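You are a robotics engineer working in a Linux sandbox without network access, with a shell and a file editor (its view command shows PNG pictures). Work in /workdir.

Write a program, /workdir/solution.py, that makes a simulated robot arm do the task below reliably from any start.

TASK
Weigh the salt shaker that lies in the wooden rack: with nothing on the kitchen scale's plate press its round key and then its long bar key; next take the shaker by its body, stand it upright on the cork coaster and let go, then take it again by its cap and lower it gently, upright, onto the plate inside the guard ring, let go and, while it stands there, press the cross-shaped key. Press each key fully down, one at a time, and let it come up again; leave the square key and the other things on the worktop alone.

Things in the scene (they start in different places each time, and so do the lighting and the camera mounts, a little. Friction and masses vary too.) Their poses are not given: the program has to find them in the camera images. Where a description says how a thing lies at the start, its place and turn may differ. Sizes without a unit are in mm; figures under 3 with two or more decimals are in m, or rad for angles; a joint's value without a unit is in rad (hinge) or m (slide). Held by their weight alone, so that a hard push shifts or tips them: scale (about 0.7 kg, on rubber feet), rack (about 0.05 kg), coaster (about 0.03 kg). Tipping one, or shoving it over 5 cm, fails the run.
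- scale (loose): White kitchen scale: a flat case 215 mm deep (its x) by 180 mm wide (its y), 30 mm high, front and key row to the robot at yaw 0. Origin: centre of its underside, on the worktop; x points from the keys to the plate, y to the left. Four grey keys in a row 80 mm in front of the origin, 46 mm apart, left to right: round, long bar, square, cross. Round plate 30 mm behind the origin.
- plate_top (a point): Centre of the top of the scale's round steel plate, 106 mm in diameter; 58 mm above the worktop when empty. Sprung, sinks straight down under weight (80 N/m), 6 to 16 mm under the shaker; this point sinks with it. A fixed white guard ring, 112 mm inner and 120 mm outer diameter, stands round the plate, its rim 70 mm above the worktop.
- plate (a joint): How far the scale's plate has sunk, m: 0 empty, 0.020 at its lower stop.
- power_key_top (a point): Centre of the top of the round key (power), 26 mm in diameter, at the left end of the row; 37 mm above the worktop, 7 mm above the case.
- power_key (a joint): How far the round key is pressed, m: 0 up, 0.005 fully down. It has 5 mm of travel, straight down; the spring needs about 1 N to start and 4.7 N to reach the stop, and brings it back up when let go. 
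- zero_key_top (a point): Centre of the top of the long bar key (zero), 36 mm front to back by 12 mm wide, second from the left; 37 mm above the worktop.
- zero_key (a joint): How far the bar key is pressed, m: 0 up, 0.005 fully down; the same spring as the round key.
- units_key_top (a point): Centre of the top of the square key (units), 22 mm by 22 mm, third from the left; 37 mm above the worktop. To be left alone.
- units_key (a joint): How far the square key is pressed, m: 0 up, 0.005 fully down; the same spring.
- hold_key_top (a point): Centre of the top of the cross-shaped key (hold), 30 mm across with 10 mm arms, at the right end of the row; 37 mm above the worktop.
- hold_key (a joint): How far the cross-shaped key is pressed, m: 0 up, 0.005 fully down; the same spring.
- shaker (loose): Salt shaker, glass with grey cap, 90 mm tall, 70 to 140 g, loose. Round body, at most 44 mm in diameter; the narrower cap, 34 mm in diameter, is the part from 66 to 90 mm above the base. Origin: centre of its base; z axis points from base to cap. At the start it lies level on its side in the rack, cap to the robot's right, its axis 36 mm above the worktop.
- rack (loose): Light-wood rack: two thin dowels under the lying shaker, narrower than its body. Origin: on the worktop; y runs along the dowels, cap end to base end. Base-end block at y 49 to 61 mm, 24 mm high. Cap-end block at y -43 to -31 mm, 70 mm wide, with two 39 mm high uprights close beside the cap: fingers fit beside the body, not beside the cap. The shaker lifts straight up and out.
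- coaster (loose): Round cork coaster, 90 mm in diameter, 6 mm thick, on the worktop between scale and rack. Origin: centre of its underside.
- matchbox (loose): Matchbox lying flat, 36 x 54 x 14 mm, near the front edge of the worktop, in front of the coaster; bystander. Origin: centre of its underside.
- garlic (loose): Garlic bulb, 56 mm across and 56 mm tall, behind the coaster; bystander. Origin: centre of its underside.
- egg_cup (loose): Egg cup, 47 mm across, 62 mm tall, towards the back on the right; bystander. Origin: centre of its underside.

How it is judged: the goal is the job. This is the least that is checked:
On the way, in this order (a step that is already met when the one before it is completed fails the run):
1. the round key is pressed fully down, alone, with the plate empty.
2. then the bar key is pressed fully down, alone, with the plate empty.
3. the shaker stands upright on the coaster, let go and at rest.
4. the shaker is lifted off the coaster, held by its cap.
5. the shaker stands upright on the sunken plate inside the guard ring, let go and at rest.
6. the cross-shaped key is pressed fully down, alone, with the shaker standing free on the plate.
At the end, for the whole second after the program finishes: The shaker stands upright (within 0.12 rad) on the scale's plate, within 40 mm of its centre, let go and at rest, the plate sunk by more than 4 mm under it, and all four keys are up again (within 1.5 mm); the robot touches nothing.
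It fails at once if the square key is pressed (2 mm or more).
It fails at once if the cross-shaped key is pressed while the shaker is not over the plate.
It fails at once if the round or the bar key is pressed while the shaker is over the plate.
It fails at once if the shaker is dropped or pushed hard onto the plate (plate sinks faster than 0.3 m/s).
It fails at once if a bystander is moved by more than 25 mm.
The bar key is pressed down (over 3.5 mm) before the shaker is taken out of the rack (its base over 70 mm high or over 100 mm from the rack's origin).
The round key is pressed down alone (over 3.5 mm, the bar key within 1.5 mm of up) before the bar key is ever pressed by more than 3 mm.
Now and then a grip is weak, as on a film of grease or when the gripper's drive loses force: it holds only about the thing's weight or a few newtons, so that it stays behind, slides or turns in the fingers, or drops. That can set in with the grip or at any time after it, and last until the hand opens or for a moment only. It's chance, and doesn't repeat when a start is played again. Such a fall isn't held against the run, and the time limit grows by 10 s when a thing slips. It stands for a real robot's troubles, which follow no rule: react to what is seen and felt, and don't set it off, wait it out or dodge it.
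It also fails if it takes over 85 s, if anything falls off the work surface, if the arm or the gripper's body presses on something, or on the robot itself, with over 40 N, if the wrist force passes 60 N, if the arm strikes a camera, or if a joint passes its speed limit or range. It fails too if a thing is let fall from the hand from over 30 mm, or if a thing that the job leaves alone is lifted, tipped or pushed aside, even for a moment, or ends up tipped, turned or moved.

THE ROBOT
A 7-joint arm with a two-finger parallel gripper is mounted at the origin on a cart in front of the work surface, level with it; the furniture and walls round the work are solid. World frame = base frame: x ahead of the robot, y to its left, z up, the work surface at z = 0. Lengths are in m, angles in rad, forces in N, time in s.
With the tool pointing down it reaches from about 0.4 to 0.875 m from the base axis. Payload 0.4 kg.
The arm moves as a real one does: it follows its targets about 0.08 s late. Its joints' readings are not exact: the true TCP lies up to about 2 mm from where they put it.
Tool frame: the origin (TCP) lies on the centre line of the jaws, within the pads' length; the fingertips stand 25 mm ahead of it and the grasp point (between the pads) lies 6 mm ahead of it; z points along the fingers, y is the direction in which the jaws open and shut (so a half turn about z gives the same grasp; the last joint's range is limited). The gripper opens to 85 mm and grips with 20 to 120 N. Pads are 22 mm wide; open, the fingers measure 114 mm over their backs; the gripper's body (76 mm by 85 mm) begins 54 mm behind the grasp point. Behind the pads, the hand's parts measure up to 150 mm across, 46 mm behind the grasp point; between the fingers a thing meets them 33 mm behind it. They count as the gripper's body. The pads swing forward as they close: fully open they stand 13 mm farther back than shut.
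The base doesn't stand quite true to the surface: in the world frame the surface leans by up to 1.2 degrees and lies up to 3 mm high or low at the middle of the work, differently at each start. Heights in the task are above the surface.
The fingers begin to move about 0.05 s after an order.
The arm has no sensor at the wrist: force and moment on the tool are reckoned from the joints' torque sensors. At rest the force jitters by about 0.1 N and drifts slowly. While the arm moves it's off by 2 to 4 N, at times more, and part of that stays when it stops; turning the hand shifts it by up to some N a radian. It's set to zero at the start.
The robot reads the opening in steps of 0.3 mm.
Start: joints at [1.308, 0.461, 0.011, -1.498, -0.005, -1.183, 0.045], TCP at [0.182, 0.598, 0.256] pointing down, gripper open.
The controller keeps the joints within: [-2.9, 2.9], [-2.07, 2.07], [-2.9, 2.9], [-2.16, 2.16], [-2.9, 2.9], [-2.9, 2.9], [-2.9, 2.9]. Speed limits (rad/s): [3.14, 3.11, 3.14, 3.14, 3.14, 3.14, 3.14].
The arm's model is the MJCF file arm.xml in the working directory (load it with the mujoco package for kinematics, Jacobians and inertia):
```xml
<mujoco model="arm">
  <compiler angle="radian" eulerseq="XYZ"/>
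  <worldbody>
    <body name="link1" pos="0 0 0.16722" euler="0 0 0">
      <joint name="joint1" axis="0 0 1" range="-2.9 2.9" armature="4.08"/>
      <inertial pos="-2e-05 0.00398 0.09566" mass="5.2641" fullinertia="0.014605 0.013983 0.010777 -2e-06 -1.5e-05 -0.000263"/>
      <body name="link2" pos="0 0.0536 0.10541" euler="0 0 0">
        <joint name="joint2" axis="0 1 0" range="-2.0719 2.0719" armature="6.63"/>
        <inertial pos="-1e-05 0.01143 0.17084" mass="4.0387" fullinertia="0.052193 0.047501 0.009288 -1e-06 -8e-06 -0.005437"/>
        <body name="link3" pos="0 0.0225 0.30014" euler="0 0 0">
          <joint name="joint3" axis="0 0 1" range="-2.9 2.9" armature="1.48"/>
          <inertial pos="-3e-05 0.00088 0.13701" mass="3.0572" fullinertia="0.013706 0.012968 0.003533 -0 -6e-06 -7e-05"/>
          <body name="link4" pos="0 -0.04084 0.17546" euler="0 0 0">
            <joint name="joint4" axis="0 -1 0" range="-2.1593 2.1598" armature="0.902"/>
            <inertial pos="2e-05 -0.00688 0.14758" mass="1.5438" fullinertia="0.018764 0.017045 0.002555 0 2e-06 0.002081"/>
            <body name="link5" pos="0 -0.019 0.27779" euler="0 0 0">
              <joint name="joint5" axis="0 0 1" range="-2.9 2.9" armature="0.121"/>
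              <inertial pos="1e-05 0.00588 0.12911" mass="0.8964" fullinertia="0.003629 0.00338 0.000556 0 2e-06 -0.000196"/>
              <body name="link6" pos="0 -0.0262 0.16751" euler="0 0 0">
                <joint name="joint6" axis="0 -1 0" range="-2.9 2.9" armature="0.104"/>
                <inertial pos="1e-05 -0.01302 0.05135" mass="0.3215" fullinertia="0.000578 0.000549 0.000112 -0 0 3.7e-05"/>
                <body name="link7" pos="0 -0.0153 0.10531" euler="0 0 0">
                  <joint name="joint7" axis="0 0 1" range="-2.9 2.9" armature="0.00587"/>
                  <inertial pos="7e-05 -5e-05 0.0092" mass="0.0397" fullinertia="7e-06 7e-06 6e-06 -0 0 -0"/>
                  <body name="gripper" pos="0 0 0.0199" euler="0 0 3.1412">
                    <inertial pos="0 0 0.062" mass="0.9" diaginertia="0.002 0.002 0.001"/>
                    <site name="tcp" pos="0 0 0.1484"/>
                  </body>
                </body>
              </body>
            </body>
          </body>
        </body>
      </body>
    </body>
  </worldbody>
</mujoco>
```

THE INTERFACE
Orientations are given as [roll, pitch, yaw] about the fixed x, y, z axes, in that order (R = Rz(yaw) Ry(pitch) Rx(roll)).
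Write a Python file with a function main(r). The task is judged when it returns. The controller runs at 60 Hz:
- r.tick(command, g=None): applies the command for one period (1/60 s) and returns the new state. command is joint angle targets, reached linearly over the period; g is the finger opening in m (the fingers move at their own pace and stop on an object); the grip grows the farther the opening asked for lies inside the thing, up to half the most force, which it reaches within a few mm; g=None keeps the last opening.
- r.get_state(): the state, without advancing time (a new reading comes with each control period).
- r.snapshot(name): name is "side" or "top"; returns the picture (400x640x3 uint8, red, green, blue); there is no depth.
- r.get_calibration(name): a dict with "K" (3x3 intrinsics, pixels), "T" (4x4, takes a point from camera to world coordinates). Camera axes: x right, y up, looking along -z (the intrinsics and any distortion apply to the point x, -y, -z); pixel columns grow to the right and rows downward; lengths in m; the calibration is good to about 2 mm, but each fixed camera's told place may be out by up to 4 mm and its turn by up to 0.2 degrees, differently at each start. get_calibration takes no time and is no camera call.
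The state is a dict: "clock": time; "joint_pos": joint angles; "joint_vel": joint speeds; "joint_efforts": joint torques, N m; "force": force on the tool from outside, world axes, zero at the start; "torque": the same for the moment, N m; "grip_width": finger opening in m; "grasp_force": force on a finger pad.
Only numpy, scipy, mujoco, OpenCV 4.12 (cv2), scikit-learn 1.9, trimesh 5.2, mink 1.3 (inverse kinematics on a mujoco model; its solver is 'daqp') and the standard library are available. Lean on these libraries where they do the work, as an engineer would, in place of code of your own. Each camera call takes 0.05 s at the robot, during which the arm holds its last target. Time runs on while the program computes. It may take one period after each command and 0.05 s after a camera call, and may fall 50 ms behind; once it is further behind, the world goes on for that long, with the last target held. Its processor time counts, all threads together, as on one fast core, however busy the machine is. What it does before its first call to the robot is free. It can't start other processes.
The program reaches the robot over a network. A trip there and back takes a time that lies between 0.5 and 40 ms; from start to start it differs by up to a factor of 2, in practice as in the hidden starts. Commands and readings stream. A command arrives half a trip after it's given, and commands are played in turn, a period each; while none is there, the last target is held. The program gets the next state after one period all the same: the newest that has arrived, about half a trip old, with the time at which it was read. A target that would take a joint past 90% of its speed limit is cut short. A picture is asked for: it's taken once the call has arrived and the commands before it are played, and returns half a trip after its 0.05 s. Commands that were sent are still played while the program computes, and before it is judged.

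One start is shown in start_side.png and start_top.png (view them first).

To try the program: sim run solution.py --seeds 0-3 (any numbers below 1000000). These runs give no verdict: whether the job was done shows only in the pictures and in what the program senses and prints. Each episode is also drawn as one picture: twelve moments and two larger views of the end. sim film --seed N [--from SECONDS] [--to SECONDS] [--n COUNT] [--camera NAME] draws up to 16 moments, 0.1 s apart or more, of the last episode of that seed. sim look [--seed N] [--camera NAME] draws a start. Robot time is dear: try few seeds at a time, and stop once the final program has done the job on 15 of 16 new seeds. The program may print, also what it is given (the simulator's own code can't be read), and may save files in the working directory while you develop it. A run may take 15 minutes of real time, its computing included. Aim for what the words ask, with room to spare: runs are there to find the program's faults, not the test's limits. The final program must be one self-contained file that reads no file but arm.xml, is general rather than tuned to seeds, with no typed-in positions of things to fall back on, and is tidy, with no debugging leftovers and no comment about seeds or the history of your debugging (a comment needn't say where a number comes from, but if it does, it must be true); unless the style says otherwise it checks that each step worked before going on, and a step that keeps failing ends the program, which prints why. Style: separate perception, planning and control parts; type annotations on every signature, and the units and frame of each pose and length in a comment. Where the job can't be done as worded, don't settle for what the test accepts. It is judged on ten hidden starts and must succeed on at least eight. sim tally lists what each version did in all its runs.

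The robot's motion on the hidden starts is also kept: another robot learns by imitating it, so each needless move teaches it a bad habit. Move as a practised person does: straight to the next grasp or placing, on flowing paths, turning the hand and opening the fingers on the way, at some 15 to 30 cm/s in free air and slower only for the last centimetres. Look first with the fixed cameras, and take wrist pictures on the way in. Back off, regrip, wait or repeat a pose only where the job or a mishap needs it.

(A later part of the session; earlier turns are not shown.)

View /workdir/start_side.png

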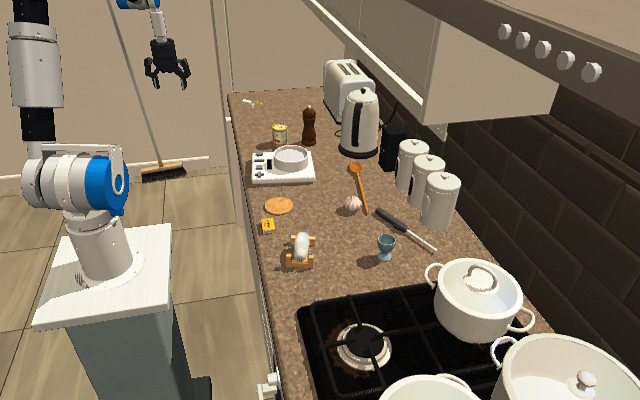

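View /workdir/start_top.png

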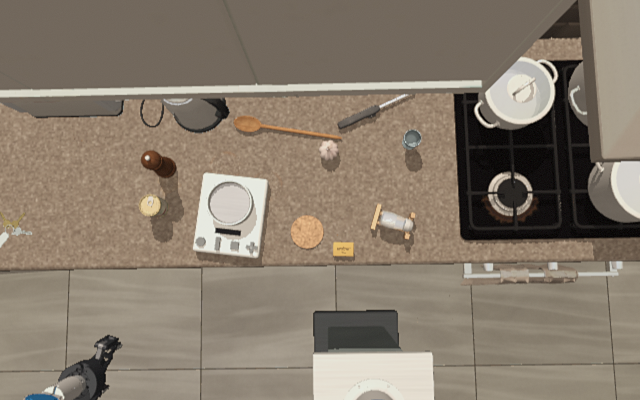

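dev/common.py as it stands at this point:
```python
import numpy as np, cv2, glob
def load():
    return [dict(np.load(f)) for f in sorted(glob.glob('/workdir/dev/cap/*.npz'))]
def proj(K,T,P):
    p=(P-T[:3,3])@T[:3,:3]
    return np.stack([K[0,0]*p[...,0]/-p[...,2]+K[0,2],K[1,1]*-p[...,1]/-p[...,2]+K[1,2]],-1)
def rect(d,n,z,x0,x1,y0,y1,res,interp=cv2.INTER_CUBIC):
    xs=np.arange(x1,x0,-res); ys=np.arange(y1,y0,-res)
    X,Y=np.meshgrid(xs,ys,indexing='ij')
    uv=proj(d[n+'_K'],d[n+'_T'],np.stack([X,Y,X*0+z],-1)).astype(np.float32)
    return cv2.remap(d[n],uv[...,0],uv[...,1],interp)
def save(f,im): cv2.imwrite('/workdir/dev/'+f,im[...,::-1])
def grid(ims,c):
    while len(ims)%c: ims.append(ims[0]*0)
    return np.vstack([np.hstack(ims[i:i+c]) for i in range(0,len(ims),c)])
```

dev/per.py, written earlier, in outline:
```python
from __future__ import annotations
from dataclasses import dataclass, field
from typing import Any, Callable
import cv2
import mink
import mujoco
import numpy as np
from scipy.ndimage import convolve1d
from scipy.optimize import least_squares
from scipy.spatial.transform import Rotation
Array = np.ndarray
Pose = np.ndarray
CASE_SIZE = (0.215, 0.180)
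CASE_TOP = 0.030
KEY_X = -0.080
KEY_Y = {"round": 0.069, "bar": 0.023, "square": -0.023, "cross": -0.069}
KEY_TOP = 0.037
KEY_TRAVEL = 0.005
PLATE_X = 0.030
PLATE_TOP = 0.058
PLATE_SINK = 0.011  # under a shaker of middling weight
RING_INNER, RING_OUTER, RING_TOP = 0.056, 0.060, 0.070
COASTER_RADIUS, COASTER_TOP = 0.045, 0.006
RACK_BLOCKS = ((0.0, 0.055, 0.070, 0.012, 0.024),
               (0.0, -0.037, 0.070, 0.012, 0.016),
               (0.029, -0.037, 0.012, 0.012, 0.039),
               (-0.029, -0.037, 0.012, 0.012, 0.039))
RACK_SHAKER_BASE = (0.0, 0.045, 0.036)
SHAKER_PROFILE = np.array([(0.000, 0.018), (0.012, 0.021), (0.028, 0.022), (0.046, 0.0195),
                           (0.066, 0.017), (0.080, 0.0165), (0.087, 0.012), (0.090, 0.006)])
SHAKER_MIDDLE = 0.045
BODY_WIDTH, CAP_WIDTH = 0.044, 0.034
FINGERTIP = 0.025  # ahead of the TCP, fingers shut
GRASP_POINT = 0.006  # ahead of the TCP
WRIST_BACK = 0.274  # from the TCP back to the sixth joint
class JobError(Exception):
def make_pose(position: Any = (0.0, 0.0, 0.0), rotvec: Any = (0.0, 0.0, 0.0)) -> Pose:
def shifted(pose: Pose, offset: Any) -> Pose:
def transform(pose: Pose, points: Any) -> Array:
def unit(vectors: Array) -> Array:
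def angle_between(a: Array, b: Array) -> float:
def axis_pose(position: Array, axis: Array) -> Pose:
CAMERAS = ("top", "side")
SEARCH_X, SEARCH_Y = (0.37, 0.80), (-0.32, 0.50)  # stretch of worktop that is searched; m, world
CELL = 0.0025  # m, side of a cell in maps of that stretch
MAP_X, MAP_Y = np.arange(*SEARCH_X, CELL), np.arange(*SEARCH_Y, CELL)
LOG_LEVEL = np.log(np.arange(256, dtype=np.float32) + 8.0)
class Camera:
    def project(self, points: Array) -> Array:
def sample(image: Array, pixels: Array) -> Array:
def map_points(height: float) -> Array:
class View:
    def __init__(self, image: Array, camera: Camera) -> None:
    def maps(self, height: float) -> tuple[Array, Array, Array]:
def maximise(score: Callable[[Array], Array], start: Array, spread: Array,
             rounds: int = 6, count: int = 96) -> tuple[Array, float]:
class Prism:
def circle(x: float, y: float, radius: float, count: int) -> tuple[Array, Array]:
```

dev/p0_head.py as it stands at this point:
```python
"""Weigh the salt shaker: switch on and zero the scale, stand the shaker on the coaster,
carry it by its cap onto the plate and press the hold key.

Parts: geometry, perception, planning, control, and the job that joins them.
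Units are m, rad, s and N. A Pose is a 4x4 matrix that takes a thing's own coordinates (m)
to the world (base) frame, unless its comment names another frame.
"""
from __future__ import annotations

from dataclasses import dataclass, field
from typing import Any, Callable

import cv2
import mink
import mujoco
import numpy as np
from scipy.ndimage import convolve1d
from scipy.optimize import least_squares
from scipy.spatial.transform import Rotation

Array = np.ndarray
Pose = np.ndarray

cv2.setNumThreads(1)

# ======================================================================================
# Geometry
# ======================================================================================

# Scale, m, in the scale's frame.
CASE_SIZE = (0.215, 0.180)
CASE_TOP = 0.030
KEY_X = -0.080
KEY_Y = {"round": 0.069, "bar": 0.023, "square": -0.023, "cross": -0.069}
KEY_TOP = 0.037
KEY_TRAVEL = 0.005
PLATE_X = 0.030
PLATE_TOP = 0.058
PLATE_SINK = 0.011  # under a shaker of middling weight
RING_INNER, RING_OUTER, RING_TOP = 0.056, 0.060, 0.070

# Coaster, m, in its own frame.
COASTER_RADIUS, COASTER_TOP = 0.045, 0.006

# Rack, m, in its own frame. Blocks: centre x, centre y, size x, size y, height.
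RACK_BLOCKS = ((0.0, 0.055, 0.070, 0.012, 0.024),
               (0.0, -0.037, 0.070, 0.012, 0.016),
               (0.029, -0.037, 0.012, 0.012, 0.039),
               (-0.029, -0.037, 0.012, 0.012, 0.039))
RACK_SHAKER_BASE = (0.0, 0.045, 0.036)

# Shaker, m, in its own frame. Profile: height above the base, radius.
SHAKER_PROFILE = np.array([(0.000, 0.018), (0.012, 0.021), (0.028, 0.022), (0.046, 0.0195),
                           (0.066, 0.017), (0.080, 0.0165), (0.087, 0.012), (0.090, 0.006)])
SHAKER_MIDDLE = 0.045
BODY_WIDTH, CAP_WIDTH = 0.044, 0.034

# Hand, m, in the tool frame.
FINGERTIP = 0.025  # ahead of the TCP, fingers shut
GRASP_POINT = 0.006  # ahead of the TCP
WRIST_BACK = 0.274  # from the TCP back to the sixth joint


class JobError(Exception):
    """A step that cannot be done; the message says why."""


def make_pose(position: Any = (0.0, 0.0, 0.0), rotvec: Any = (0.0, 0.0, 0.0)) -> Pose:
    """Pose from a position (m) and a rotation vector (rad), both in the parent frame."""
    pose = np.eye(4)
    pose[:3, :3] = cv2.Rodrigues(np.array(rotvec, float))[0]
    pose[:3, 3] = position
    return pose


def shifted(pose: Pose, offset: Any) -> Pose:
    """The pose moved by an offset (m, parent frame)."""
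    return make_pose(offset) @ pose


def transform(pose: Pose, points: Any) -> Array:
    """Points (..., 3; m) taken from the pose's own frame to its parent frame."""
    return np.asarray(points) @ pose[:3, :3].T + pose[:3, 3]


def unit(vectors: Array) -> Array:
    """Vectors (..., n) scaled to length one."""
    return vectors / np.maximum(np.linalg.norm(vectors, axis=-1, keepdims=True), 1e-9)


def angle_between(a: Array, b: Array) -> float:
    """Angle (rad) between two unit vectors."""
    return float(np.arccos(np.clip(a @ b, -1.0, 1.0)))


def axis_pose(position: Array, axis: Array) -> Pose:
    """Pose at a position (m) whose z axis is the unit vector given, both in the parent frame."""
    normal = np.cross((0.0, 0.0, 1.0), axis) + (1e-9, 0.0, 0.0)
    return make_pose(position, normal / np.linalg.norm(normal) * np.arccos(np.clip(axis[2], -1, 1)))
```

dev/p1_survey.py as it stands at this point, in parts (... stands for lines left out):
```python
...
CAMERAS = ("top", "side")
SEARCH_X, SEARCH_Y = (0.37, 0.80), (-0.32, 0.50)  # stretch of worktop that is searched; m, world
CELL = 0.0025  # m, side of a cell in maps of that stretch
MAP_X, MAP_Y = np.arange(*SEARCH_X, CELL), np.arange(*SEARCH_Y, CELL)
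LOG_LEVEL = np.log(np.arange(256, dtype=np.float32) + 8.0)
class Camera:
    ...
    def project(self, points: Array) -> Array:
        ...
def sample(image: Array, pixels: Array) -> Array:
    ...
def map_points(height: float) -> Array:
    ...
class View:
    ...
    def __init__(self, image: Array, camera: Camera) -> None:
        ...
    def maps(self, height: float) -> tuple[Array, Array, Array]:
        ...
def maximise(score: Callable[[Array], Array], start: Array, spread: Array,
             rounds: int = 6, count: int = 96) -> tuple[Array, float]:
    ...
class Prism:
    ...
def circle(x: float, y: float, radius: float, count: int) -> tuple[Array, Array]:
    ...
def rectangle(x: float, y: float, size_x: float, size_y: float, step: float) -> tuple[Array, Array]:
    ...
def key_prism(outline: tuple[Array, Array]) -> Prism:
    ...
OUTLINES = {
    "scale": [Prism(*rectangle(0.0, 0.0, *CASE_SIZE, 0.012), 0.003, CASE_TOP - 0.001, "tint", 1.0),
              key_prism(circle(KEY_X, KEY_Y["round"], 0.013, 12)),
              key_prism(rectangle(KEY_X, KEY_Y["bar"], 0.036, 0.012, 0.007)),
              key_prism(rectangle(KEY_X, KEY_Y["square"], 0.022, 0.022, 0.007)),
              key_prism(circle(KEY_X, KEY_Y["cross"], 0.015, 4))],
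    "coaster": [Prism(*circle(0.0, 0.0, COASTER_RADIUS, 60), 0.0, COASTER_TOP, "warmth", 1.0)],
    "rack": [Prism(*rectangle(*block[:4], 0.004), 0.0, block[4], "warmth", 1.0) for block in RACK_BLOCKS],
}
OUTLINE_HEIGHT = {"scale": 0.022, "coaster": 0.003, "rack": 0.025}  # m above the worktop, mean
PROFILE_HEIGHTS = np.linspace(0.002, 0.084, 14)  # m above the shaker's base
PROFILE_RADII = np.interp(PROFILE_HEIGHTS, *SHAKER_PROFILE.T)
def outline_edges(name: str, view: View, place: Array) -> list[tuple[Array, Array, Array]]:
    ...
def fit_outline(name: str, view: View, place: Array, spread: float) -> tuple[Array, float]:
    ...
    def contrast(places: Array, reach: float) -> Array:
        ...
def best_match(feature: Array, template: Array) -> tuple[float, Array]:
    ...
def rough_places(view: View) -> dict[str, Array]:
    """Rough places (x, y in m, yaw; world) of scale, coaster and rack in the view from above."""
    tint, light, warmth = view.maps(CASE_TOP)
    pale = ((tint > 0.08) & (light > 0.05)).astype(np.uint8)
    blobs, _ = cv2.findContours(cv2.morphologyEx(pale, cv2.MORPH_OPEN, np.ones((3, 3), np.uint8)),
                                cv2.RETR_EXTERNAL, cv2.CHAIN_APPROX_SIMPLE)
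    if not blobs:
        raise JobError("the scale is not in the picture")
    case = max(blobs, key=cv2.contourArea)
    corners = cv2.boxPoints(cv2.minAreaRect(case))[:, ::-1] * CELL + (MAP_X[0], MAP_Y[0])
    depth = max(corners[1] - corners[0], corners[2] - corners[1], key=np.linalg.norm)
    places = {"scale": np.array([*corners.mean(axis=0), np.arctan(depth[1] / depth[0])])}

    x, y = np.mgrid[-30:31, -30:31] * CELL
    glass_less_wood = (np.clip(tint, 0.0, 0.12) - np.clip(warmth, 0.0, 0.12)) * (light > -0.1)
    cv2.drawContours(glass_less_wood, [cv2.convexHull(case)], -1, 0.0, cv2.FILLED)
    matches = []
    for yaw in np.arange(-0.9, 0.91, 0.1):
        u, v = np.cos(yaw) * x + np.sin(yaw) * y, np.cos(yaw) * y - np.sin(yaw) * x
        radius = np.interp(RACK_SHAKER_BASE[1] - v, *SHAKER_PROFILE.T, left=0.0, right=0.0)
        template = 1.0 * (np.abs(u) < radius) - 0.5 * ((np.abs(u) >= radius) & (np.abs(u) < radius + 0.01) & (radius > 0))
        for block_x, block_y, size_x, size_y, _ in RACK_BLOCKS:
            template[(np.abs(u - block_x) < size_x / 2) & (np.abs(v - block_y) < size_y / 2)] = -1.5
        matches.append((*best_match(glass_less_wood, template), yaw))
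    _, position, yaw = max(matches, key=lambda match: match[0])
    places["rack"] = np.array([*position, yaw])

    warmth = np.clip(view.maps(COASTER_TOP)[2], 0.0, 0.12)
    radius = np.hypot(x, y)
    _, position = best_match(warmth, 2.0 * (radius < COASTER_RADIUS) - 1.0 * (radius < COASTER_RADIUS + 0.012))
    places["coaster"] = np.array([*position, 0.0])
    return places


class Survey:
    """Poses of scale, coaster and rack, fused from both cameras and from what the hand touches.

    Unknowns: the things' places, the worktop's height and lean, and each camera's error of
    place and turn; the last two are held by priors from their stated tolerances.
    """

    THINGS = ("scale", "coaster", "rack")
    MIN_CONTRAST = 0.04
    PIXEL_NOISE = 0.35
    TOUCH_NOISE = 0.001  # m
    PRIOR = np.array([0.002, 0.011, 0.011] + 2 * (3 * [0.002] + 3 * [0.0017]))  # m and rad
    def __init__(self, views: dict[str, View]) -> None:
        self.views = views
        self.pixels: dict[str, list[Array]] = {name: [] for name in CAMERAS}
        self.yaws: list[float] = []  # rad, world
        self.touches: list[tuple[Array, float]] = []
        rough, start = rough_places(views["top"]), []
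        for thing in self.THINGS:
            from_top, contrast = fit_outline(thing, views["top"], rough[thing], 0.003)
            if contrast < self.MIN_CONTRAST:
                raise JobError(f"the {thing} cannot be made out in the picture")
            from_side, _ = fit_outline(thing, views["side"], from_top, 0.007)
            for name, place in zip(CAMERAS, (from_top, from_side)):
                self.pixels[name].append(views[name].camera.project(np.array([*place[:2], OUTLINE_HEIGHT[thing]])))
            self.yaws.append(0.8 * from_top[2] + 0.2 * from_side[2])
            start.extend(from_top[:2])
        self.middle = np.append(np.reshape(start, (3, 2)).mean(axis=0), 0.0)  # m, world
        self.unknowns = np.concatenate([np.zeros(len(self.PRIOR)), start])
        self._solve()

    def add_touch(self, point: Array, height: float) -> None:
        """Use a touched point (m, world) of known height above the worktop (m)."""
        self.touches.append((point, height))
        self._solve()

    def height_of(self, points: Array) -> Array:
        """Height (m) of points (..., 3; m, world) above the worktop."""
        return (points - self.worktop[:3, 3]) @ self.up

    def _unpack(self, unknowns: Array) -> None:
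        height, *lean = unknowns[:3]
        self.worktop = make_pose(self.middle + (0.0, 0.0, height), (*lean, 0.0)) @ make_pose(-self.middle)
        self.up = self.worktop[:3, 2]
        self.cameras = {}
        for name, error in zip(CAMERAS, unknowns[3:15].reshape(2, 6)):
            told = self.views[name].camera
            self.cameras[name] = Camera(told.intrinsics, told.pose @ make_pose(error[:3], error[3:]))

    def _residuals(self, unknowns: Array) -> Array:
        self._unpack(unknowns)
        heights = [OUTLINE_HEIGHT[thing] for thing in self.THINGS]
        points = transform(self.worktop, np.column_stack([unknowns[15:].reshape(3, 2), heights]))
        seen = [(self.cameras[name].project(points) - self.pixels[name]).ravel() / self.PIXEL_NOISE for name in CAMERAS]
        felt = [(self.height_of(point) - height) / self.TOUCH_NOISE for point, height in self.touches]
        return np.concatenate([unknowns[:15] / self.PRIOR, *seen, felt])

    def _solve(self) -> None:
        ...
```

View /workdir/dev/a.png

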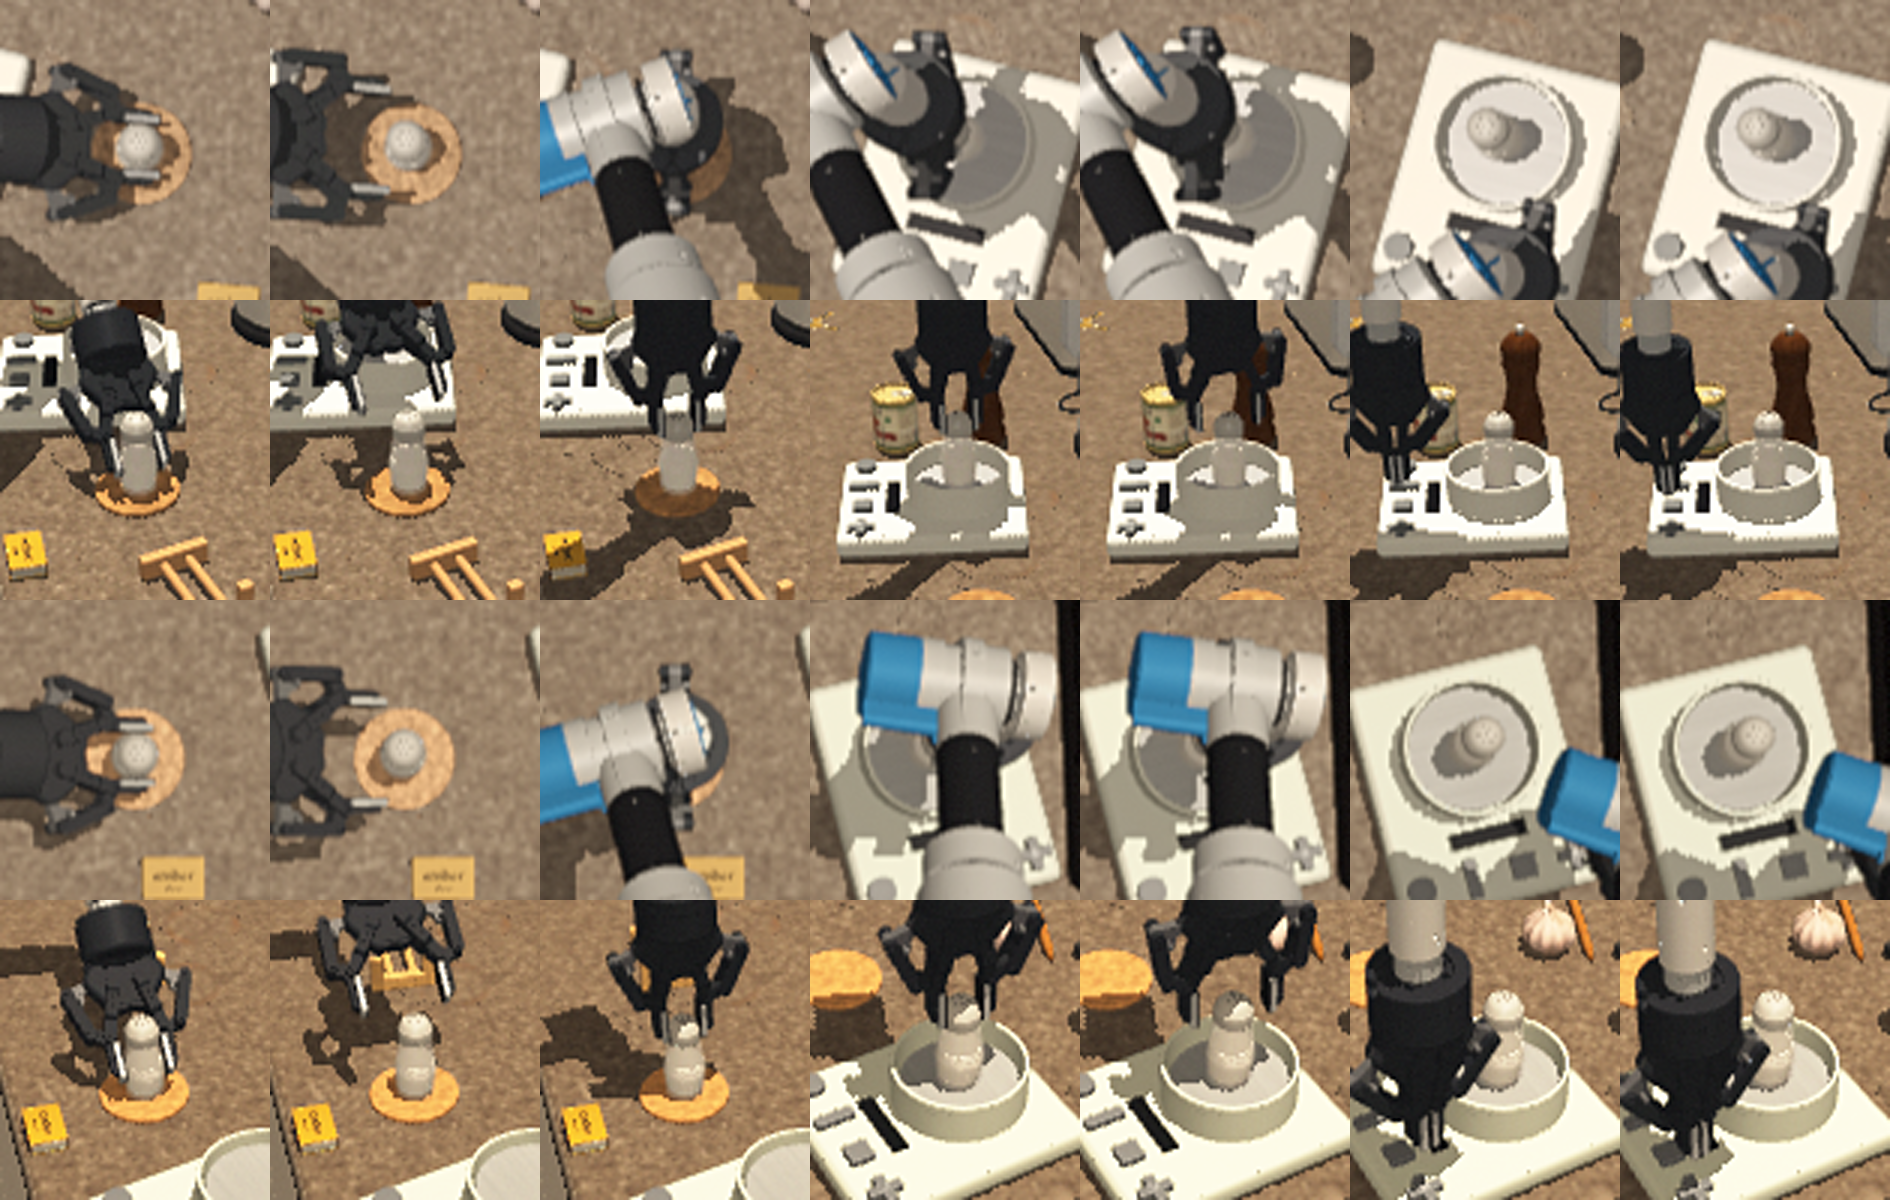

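```bash
cd /workdir/dev; python - <<'E'
s=open('p0_head.py').read()
s=s.replace("from dataclasses import dataclass, field\nfrom typing import Any, Callable\n","import itertools\nfrom collections import deque\nfrom dataclasses import dataclass\nfrom enum import Enum, auto\nfrom typing import Any, Callable, Iterable\n")
s=s.replace("SHAKER_MIDDLE = 0.045\nBODY_WIDTH, CAP_WIDTH = 0.044, 0.034\n","SHAKER_MIDDLE = 0.045\nBODY_RADIUS = 0.022\n")
s=s.replace('''def make_pose(''','''class Mishap(Exception):
    """The shaker is not where it should be and has to be looked for."""


def make_pose(''',1)
s=s[:s.index("def axis_pose")]+'''def turn_between(a: Pose, b: Pose) -> float:
    """Angle (rad) of the turn from one pose to another."""
    return float(np.arccos(np.clip((np.sum(a[:3, :3] * b[:3, :3]) - 1.0) / 2.0, -1.0, 1.0)))


def shaker_pose(middle: Array, axis: Array) -> Pose:
    """Pose of the shaker, with a level x axis, from its middle (m) and unit axis (both world)."""
    level = unit(np.cross((0.0, 0.0, 1.0), axis) + (1e-6, 0.0, 0.0))
    pose = make_pose(middle - SHAKER_MIDDLE * axis)
    pose[:3, :3] = np.column_stack([level, np.cross(axis, level), axis])
    return pose


def hand_boxes(opening: float) -> list[tuple[Array, Array]]:
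    """Boxes round the hand and wrist at an opening (m), as opposite corners (m, tool frame)."""
    inner, tip = opening / 2.0, FINGERTIP - 0.013 * (opening / 0.085) ** 2
    finger = [((-0.011, inner, tip - 0.038), (0.011, inner + 0.0145, tip)),
              ((-0.014, inner, -0.048), (0.014, inner + 0.032, tip - 0.038))]
    boxes = [(np.multiply(low, (1, side, 1)), np.multiply(high, (1, side, 1)))
             for low, high in finger for side in (1, -1)]
    return boxes + [(np.array([-0.038, -0.043, -WRIST_BACK]), np.array([0.038, 0.043, -0.048]))]


def box_points(low: Array, high: Array, counts: tuple[int, int, int] = (2, 2, 2)) -> Array:
    """A grid of points through a box given by opposite corners (m, any frame)."""
    return np.stack(np.meshgrid(*map(np.linspace, low, high, counts)), axis=-1).reshape(-1, 3)


'''
open('p0_head.py','w').write(s)
s=open('p1_survey.py').read()
s=s.replace("    TOUCH_NOISE = 0.001  # m\n","").replace("list[tuple[Array, float]] = []","list[tuple[Array, float, float]] = []")
s=s.replace('''point: Array, height: float) -> None:
        """Use a touched point (m, world) of known height above the worktop (m)."""
        self.touches.append((point, height))''','''point: Array, height: float, noise: float) -> None:
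        """Use a touched point (m, world) whose height above the worktop is known to a noise (both m)."""
        self.touches.append((point, height, noise))''').replace("/ self.TOUCH_NOISE for point, height in","/ noise for point, height, noise in")
s=s.replace('''    def _unpack(''','''    def raised(self, pose: Pose, height: float) -> Pose:
        """A pose moved up by a height (m), square to the worktop."""
        return shifted(pose, height * self.up)

    def shaker_in_rack(self) -> Pose:
        """Pose of the shaker as it lies at the start."""
        return self.rack @ make_pose(RACK_SHAKER_BASE, (np.pi / 2.0, 0.0, 0.0))

    def _unpack(''',1)
open('p1_survey.py','w').write(s)
E
cat > p2_shaker.py <<'E'
class HeightMap:
    """Heights (m above the worktop) of everything but the shaker, on the map's cells."""

    TALL_BYSTANDER, FLAT_BYSTANDER = 0.065, 0.018  # m

    def __init__(self, survey: Survey) -> None:
        self.survey = survey
        cells = map_points(0.0)
        on_scale, on_coaster, on_rack = (transform(np.linalg.inv(pose), cells)[..., :2]
                                         for pose in (survey.scale, survey.coaster, survey.rack))
        from_plate = np.linalg.norm(on_scale - (PLATE_X, 0.0), axis=-1)
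        from_coaster = np.linalg.norm(on_coaster, axis=-1)
        off_case = np.max(np.abs(on_scale) - np.divide(CASE_SIZE, 2.0), axis=-1)

        tint, light, _ = survey.views["top"].maps(CASE_TOP / 2.0)
        other = ((np.abs(tint) > 0.1) & (off_case > 0.015) & (from_coaster > COASTER_RADIUS + 0.01)
                 & (np.linalg.norm(on_rack, axis=-1) > 0.08) & ((tint < 0.0) | (cells[..., 0] > SEARCH_X[0] + 0.05)))
        other = cv2.morphologyEx(other.astype(np.uint8), cv2.MORPH_OPEN, np.ones((4, 4), np.uint8))
        flat = (tint < 0.0) & (light > -0.3)  # matchbox and wooden spoon
        heights = other * np.where(flat, self.FLAT_BYSTANDER, self.TALL_BYSTANDER)

        heights[from_coaster < COASTER_RADIUS] = COASTER_TOP
        for x, y, size_x, size_y, top in RACK_BLOCKS:
            heights[np.all(np.abs(on_rack - (x, y)) < (size_x / 2.0, size_y / 2.0), axis=-1)] = top
        heights[off_case < 0.0] = CASE_TOP
        heights[(off_case < 0.0) & (on_scale[..., 0] < KEY_X + 0.018)] = KEY_TOP
        heights[from_plate < RING_OUTER] = RING_TOP
        heights[from_plate < RING_INNER] = PLATE_TOP - PLATE_SINK
        self.heights = cv2.dilate(heights.astype(np.float32), np.ones((3, 3), np.uint8))

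    def under(self, points: Array) -> Array:
        """Height (m) of what lies under points (..., n, 3; m, world)."""
        return sample(self.heights, (points[..., 1::-1] - (MAP_Y[0], MAP_X[0])) / CELL)

    def clearance(self, points: Array) -> float:
        """Least height (m) of points (n, 3; m, world) over what lies under them."""
        return float(np.min(self.survey.height_of(points) - self.under(points)))


class ShakerFinder:
    """Fits the shaker's silhouette to new pictures, with the first ones as background.

    Each pixel votes between -1 (not the shaker) and 1 (the shaker); a pose scores the sum of
    the votes inside its silhouette.
    """

    DIRECTIONS = circle(0.0, 0.0, 1.0, 24)[1]
    PALE = 0.09  # tint
    MIN_FILL = 0.25  # mean vote inside a silhouette that is believed

    def __init__(self, survey: Survey, views: dict[str, View], hand: Pose, opening: float) -> None:
        """hand: the tool's pose, and opening (m): its fingers', when the views were taken."""
        self.survey, self.hand = survey, hand
        self.votes = {name: self._vote(name, view, opening) for name, view in views.items()}
        self.row_sums = {name: np.cumsum(votes, axis=1) - votes / 2.0 for name, votes in self.votes.items()}

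    def _vote(self, name: str, view: View, opening: float) -> Array:
        first, camera = self.survey.views[name], self.survey.cameras[name]

        def blank(image: Array, pixels: Array) -> None:
            cv2.fillConvexPoly(image, cv2.convexHull(np.round(pixels).astype(np.int32)), 0)

        votes = np.clip((view.tint - self.PALE) / 0.05, -1.0, 1.0)
        pale_before = cv2.dilate((first.tint > self.PALE - 0.03).astype(np.uint8), np.ones((2, 2), np.uint8))
        start = transform(self.survey.shaker_in_rack(), box_points((-0.028, -0.028, -0.008), (0.028, 0.028, 0.098)))
        blank(pale_before, camera.project(start))
        change = np.abs(view.light - first.light) + 2.0 * np.abs(view.tint - first.tint)
        votes = np.where(pale_before, np.minimum(votes, 0.5 * np.clip(change / 0.05 - 1.0, -1.0, 1.0)), votes)
        votes = np.where(view.light < -0.45, np.minimum(votes, 0.0), votes)
        for low, high in hand_boxes(opening):
            blank(votes, camera.project(transform(self.hand, box_points(low, high))))
        return votes

    def _silhouettes(self, camera: Camera, middles: Array, axes: Array) -> Array:
        """Outlines (n, corners, 2; pixels) for the shaker's middles (n, 3; m) and unit axes (world)."""
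        heights, radii = SHAKER_PROFILE.T
        rings = camera.project(middles[:, None] + (heights - SHAKER_MIDDLE)[:, None] * axes[:, None])
        across = unit(np.cross(axes, middles - camera.pose[:3, 3]))
        spokes = np.stack([across, np.cross(axes, across)], axis=1)
        ellipse = (camera.project(middles[:, None] + 0.01 * spokes) - camera.project(middles)[:, None]) / 0.01
        rim = unit(self.DIRECTIONS @ ellipse.transpose(0, 2, 1)) @ ellipse
        reach = self.DIRECTIONS @ rings.transpose(0, 2, 1) + np.sum(rim * self.DIRECTIONS, axis=-1)[..., None] * radii
        outermost = np.argmax(reach, axis=-1)
        return np.take_along_axis(rings, outermost[..., None], axis=1) + radii[outermost][..., None] * rim

    def _score(self, middles: Array, axes: Array) -> tuple[Array, Array]:
        """Sums of votes, and areas, of the silhouettes (pixels), by Green's theorem."""
        total, area = np.zeros(len(middles)), np.zeros(len(middles))
        for name, row_sums in self.row_sums.items():
            corners = self._silhouettes(self.survey.cameras[name], middles, axes)
            sides = np.roll(corners, -1, axis=1) - corners
            for share in (1 / 6, 1 / 2, 5 / 6):
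                total += np.sum(sample(row_sums, corners + share * sides) * sides[..., 1], axis=1) / 3.0
            area += np.sum((corners + sides / 2.0)[..., 0] * sides[..., 1], axis=1)
        return total, area

    def fill(self, shaker: Pose) -> float:
        """Mean vote inside the silhouette of the shaker at a pose."""
        total, area = self._score(transform(shaker, [(0.0, 0.0, SHAKER_MIDDLE)]), shaker[None, :3, 2])
        return float(total[0] / area[0])

    def in_hand(self, expected: Pose) -> Pose:
        """The held shaker's pose in the tool frame; it can slide and turn between the pads."""
        middle = transform(expected, (0.0, 0.0, SHAKER_MIDDLE))
        turn = np.arctan2(expected[0, 2], expected[2, 2])

        def score(guesses: Array) -> Array:  # offset x, y, z (m) and turn about y (rad), tool frame
            turns = turn + guesses[:, 3]
            axes = np.column_stack([np.sin(turns), np.zeros_like(turns), np.cos(turns)]) @ self.hand[:3, :3].T
            doubt = np.linalg.norm(guesses / (0.002, 0.002, 0.002, 0.08), axis=1)
            return self._score(transform(self.hand, middle + guesses[:, :3]), axes)[0] - 3.0 * np.log1p(doubt ** 2)

        steps = np.linspace(-0.036, 0.036, 7)
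        grid = np.array(list(itertools.product(steps, [0.0], steps, np.arange(-8, 8) * np.pi / 8)))
        start = grid[np.argmax(score(grid))]
        fits = [maximise(score, start + (0.0, 0.0, 0.0, flip), np.array([0.005, 0.003, 0.005, 0.2]), 5, 64)
                for flip in (0.0, np.pi if start[3] < 0.0 else -np.pi)]
        x, _, z, extra_turn = max(fits, key=lambda fit: fit[1])[0]
        return make_pose(middle + (x, 0.0, z), (0.0, extra_turn, 0.0)) @ make_pose(-middle) @ expected

    def anywhere(self, heights: HeightMap) -> Pose:
        """Pose of the free shaker, standing or lying, wherever it is on the worktop."""
        up = self.survey.up
        cells = transform(self.survey.worktop, map_points(0.0)[::3, ::3])
        floors = cells + heights.under(cells)[..., None] * up
        pixels = self.survey.cameras["top"].project(floors + BODY_RADIUS * up)
        support = sample(cv2.blur(np.maximum(self.votes["top"], 0.0), (11, 11)), pixels)
        floors = floors.reshape(-1, 3)[np.argsort(support.ravel())[-90:]]
        headings = np.pad(circle(0.0, 0.0, 1.0, 16)[1], ((0, 0), (0, 1)))
        guesses = np.array([[*(floor + BODY_RADIUS * up), *axis] for floor in floors for axis in headings]
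                           + [[*(floor + SHAKER_MIDDLE * up), *up] for floor in floors])

        def score(batch: Array) -> Array:  # middle (m) and axis, world
            return self._score(batch[:, :3], unit(batch[:, 3:]))[0]

        scores, lying = score(guesses), len(floors) * len(headings)
        starts = guesses[[*np.argsort(scores[:lying])[-2:], lying + np.argmax(scores[lying:])]]
        fits = [maximise(score, start * (1, 1, 1, flip, flip, flip), np.repeat([0.006, 0.15], 3), 9)
                for start in starts for flip in (1, -1)]
        best, _ = max(fits, key=lambda fit: fit[1])
        return shaker_pose(best[:3], unit(best[3:]))


E
cat p0_head.py p1_survey.py p2_shaker.py > per.py; cat > t2.py <<'E'
from common import *
import per as S, time, pickle, mujoco
from per import *
np.set_printoptions(precision=3,suppress=True,linewidth=200)
ims=[]
for f in sorted(glob.glob('log/*.pkl'))[:2]:
    log,pics,cal,u,P=pickle.load(open(f,'rb'))
    mk=lambda d:{n:View(d[n],Camera(np.array(cal[n]['K']),np.array(cal[n]['T']))) for n in CAMERAS}
    s=Survey(mk(pics[0][1]))
    for t in ('round_hold','bar_hold'): s.add_touch(transform([l[3] for l in log if l[0]==t][-1],(0,0,FINGERTIP)),.032,.001)
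    H=HeightMap(s); pk={p[0]:p for p in pics}
    inh=np.linalg.inv(pk['rack'][3])@s.shaker_in_rack()
    for t in ('start','oncoaster','free','released','end'):
        _,d,st,cur=pk[t]; V=mk(d)
        if t=='released': V.pop('top')
        t0=time.process_time()
        F=ShakerFinder(s,V,cur,st['grip_width'])
        if t=='oncoaster': sh=cur@F.in_hand(inh); print('  exp',(cur@inh)[:3,3])
        elif t=='released': sh=s.scale@make_pose((PLATE_X,0,.047))
        else: sh=F.anywhere(H)
        print(t,sh[:3,3],sh[:3,2],'h %.4f'%s.height_of(sh[:3,3]),'fill %.2f'%F.fill(sh),'%.2f'%(time.process_time()-t0))
        if t=='start': print('  exp',s.shaker_in_rack()[:3,3],s.shaker_in_rack()[:3,2])
        for n in CAMERAS:
            if n not in V: ims.append(ims[0]*0); continue
            m=transform(sh,[(0,0,.045)]); c=s.cameras[n].project(m)[0].astype(int); h=35
            v=cv2.cvtColor((F.votes[n]*127+128).astype(np.uint8),cv2.COLOR_GRAY2RGB)
            im=cv2.resize(v[c[1]-h:c[1]+h,c[0]-h:c[0]+h],None,fx=5,fy=5,interpolation=0)
            cv2.polylines(im,[((F._silhouettes(s.cameras[n],m,sh[None,:3,2])[0]-(c-h)+.5)*5).astype(np.int32)],True,(255,0,0))
            ims.append(im)
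    cv2.imwrite('b.png',cv2.resize((H.heights[::-1,::-1]*3500).astype(np.uint8),None,fx=3,fy=3,interpolation=0))
save('a.png',grid(ims[0::2]+ims[1::2],5))
E
python t2.py
```

View /workdir/dev/a.png

View /workdir/dev/b.png

```text
start [0.553 0.034 0.034] [ 0.14  -0.989  0.047] h 0.0332 fill 0.85 0.21
  exp [0.552 0.035 0.037] [ 0.156 -0.988 -0.014]
  exp [0.552 0.177 0.008]
oncoaster [0.552 0.168 0.018] [0.005 0.495 0.869] h 0.0153 fill 0.58 0.05
free [0.556 0.178 0.02 ] [-0.058  0.082  0.995] h 0.0176 fill 0.93 0.19
released [0.582 0.38  0.052] [ 0.005 -0.013  1.   ] h 0.0470 fill 0.52 0.01
end [0.584 0.365 0.049] [0.031 0.227 0.973] h 0.0434 fill 0.73 0.19
start [0.551 0.29  0.03 ] [0.055 0.987 0.151] h 0.0295 fill 0.75 0.28
  exp [0.557 0.377 0.036] [-0.066 -0.998  0.004]
  exp [0.517 0.102 0.004]
oncoaster [0.517 0.097 0.003] [0.004 0.592 0.806] h 0.0021 fill 0.50 0.07
free [0.356 0.411 0.019] [ 0.932 -0.359 -0.055] h 0.0183 fill 0.77 0.24
released [ 0.575 -0.114  0.049] [0.005 0.003 1.   ] h 0.0470 fill 0.59 0.01
end [ 0.475 -0.179  0.032] [-0.335  0.899  0.283] h 0.0299 fill 0.40 0.18
```

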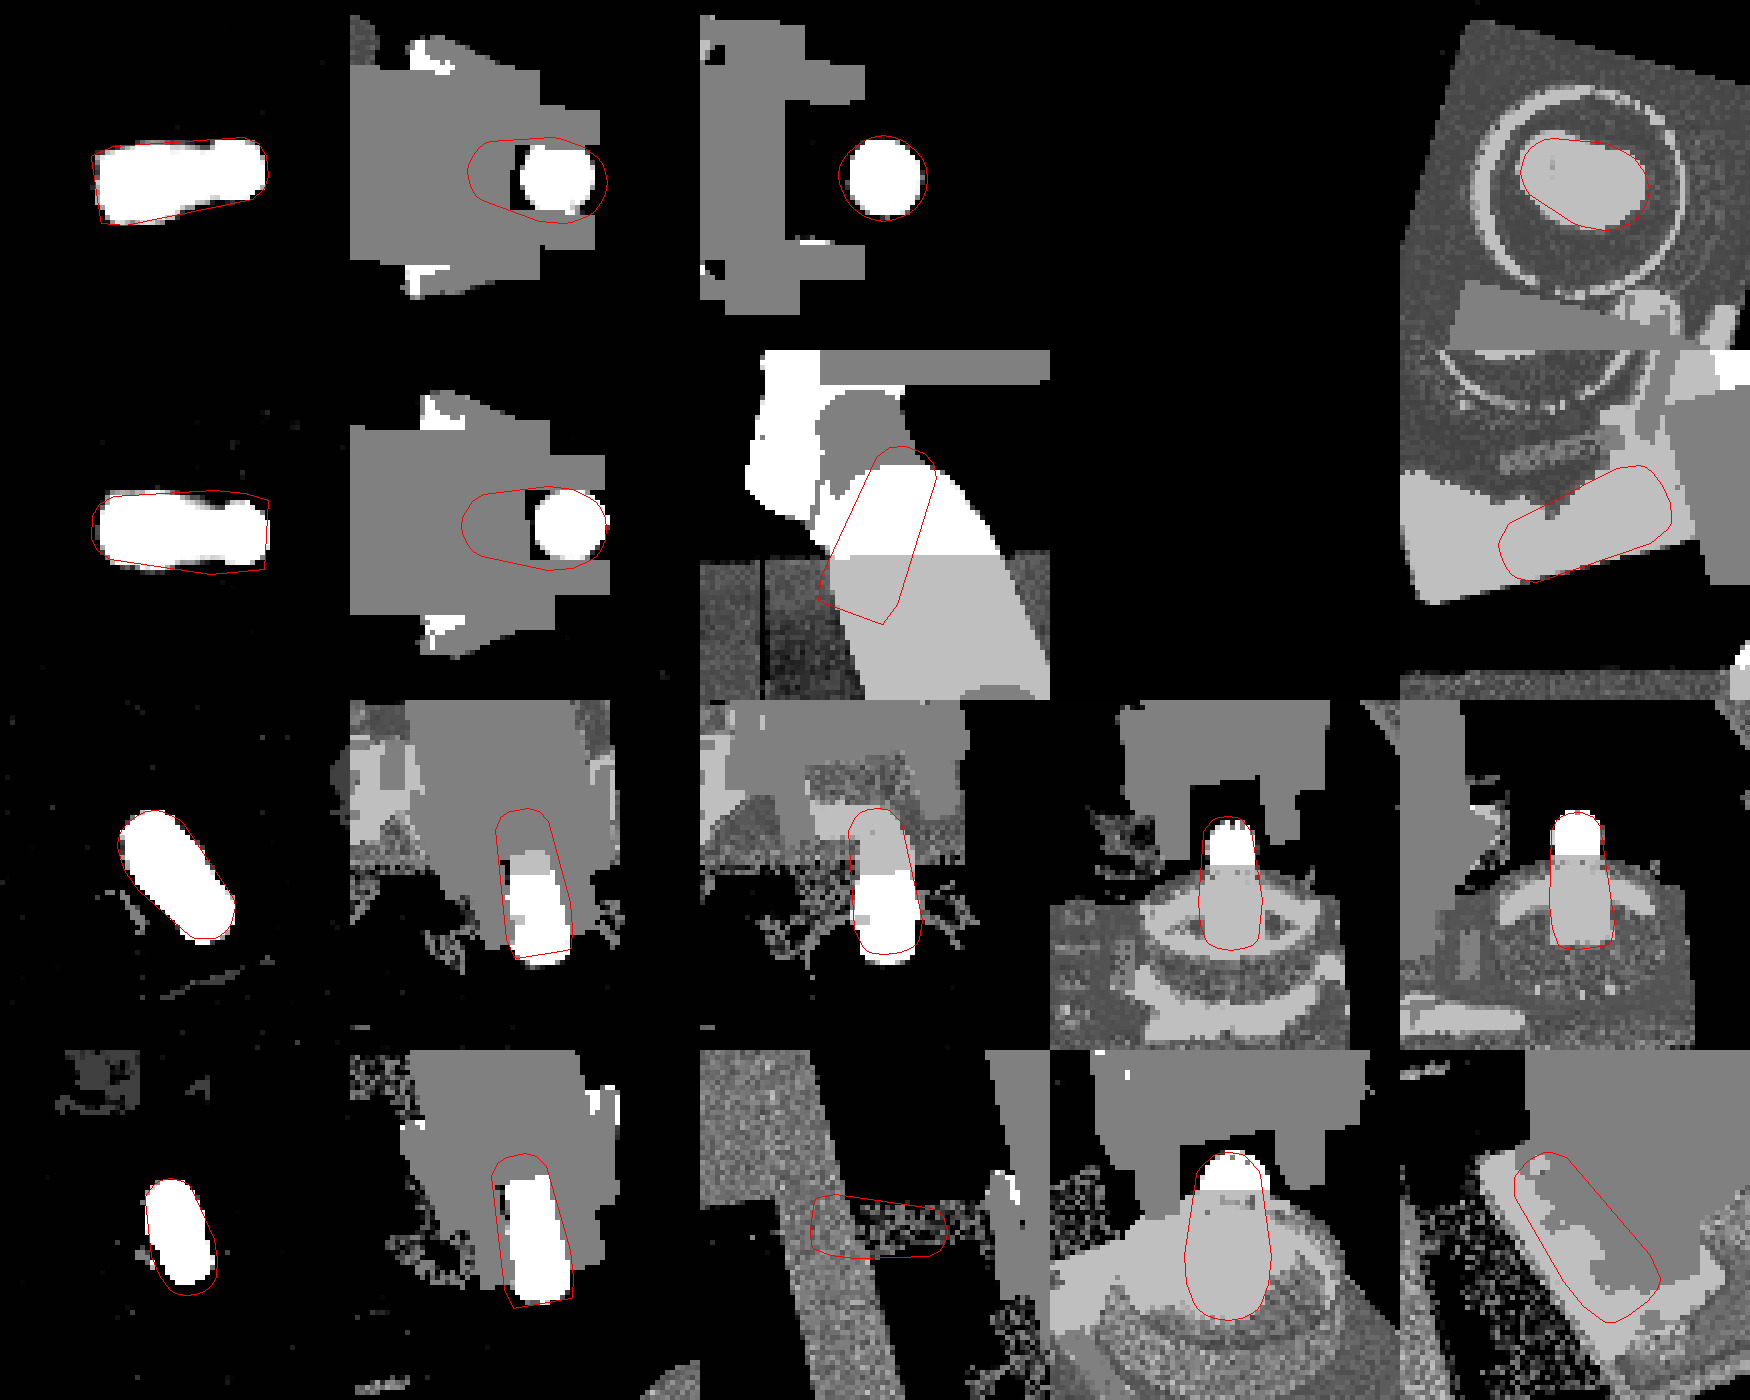

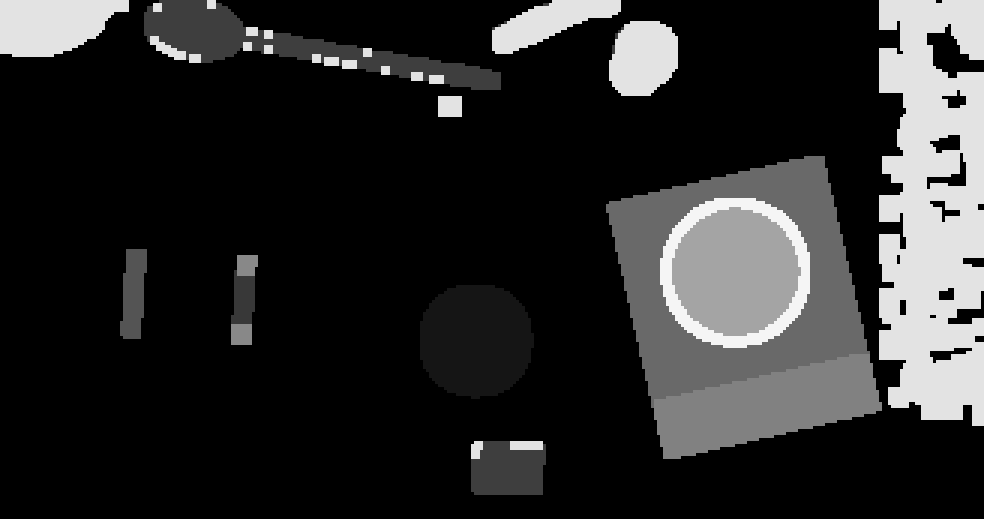

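```bash
cd /workdir/dev; python - <<'E'
from common import *
from per import *
np.set_printoptions(precision=2,suppress=True,linewidth=220)
acc=[];col=[]
for d in load():
    V={n:View(d[n],Camera(d[n+'_K'],d[n+'_T'])) for n in CAMERAS}; s=Survey(V)
    u,h=np.mgrid[-40:41,-15:106]*.001
    px=s.cameras['top'].project(transform(s.shaker_in_rack(),np.stack([u,0*u,h],-1)))
    t=sample(V['top'].tint,px); acc.append(t); col.append(np.stack([sample(d['top'][...,i].copy(),px) for i in range(3)],-1))
    m=transform(s.shaker_in_rack(),[(0,0.01,.045)]*2)
    print('top tint',t[30:50,25:95].mean().round(2),'side',sample(V['side'].tint,s.cameras['side'].project(m))[0].round(2),'worktop std',V['top'].maps(0)[0][40:60,150:160].std().round(3))
A=np.mean(acc,0)
for thr in(.05,.09): print([(h,(A[:,h+15]>thr).sum()/2) for h in range(-2,94,4)])
save('a.png',cv2.resize(np.vstack([np.mean(col,0).astype(np.uint8),np.repeat(np.clip(128+500*A,0,255)[...,None],3,2).astype(np.uint8)]),None,fx=6,fy=6))
E
```

View /workdir/dev/a.png

```text
top tint 0.23 side 0.4 worktop std 0.099
top tint 0.19 side 0.3 worktop std 0.08
top tint 0.23 side 0.44 worktop std 0.042
top tint 0.19 side 0.32 worktop std 0.011
top tint 0.29 side 0.48 worktop std 0.013
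top tint 0.32 side 0.58 worktop std 0.04
top tint 0.25 side 0.43 worktop std 0.031
top tint 0.29 side 0.46 worktop std 0.011
top tint 0.21 side 0.33 worktop std 0.089
top tint 0.27 side 0.47 worktop std 0.013
top tint 0.32 side 0.51 worktop std 0.013
top tint 0.21 side 0.32 worktop std 0.108
[(-2, np.float64(0.0)), (2, np.float64(13.5)), (6, np.float64(19.0)), (10, np.float64(20.0)), (14, np.float64(20.5)), (18, np.float64(20.5)), (22, np.float64(21.5)), (26, np.float64(21.5)), (30, np.float64(21.5)), (34, np.float64(21.5)), (38, np.float64(21.0)), (42, np.float64(20.0)), (46, np.float64(18.5)), (50, np.float64(17.5)), (54, np.float64(17.0)), (58, np.float64(16.0)), (62, np.float64(15.0)), (66, np.float64(16.0)), (70, np.float64(17.0)), (74, np.float64(16.5)), (78, np.float64(16.5)), (82, np.float64(14.5)), (86, np.float64(12.5)), (90, np.float64(4.0))]
[(-2, np.float64(0.0)), (2, np.float64(9.0)), (6, np.float64(17.5)), (10, np.float64(19.0)), (14, np.float64(19.5)), (18, np.float64(19.5)), (22, np.float64(20.5)), (26, np.float64(20.5)), (30, np.float64(20.5)), (34, np.float64(20.5)), (38, np.float64(19.5)), (42, np.float64(18.0)), (46, np.float64(17.0)), (50, np.float64(16.5)), (54, np.float64(16.0)), (58, np.float64(15.0)), (62, np.float64(14.5)), (66, np.float64(15.0)), (70, np.float64(16.0)), (74, np.float64(15.5)), (78, np.float64(15.5)), (82, np.float64(13.5)), (86, np.float64(11.5)), (90, np.float64(0.0))]
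```

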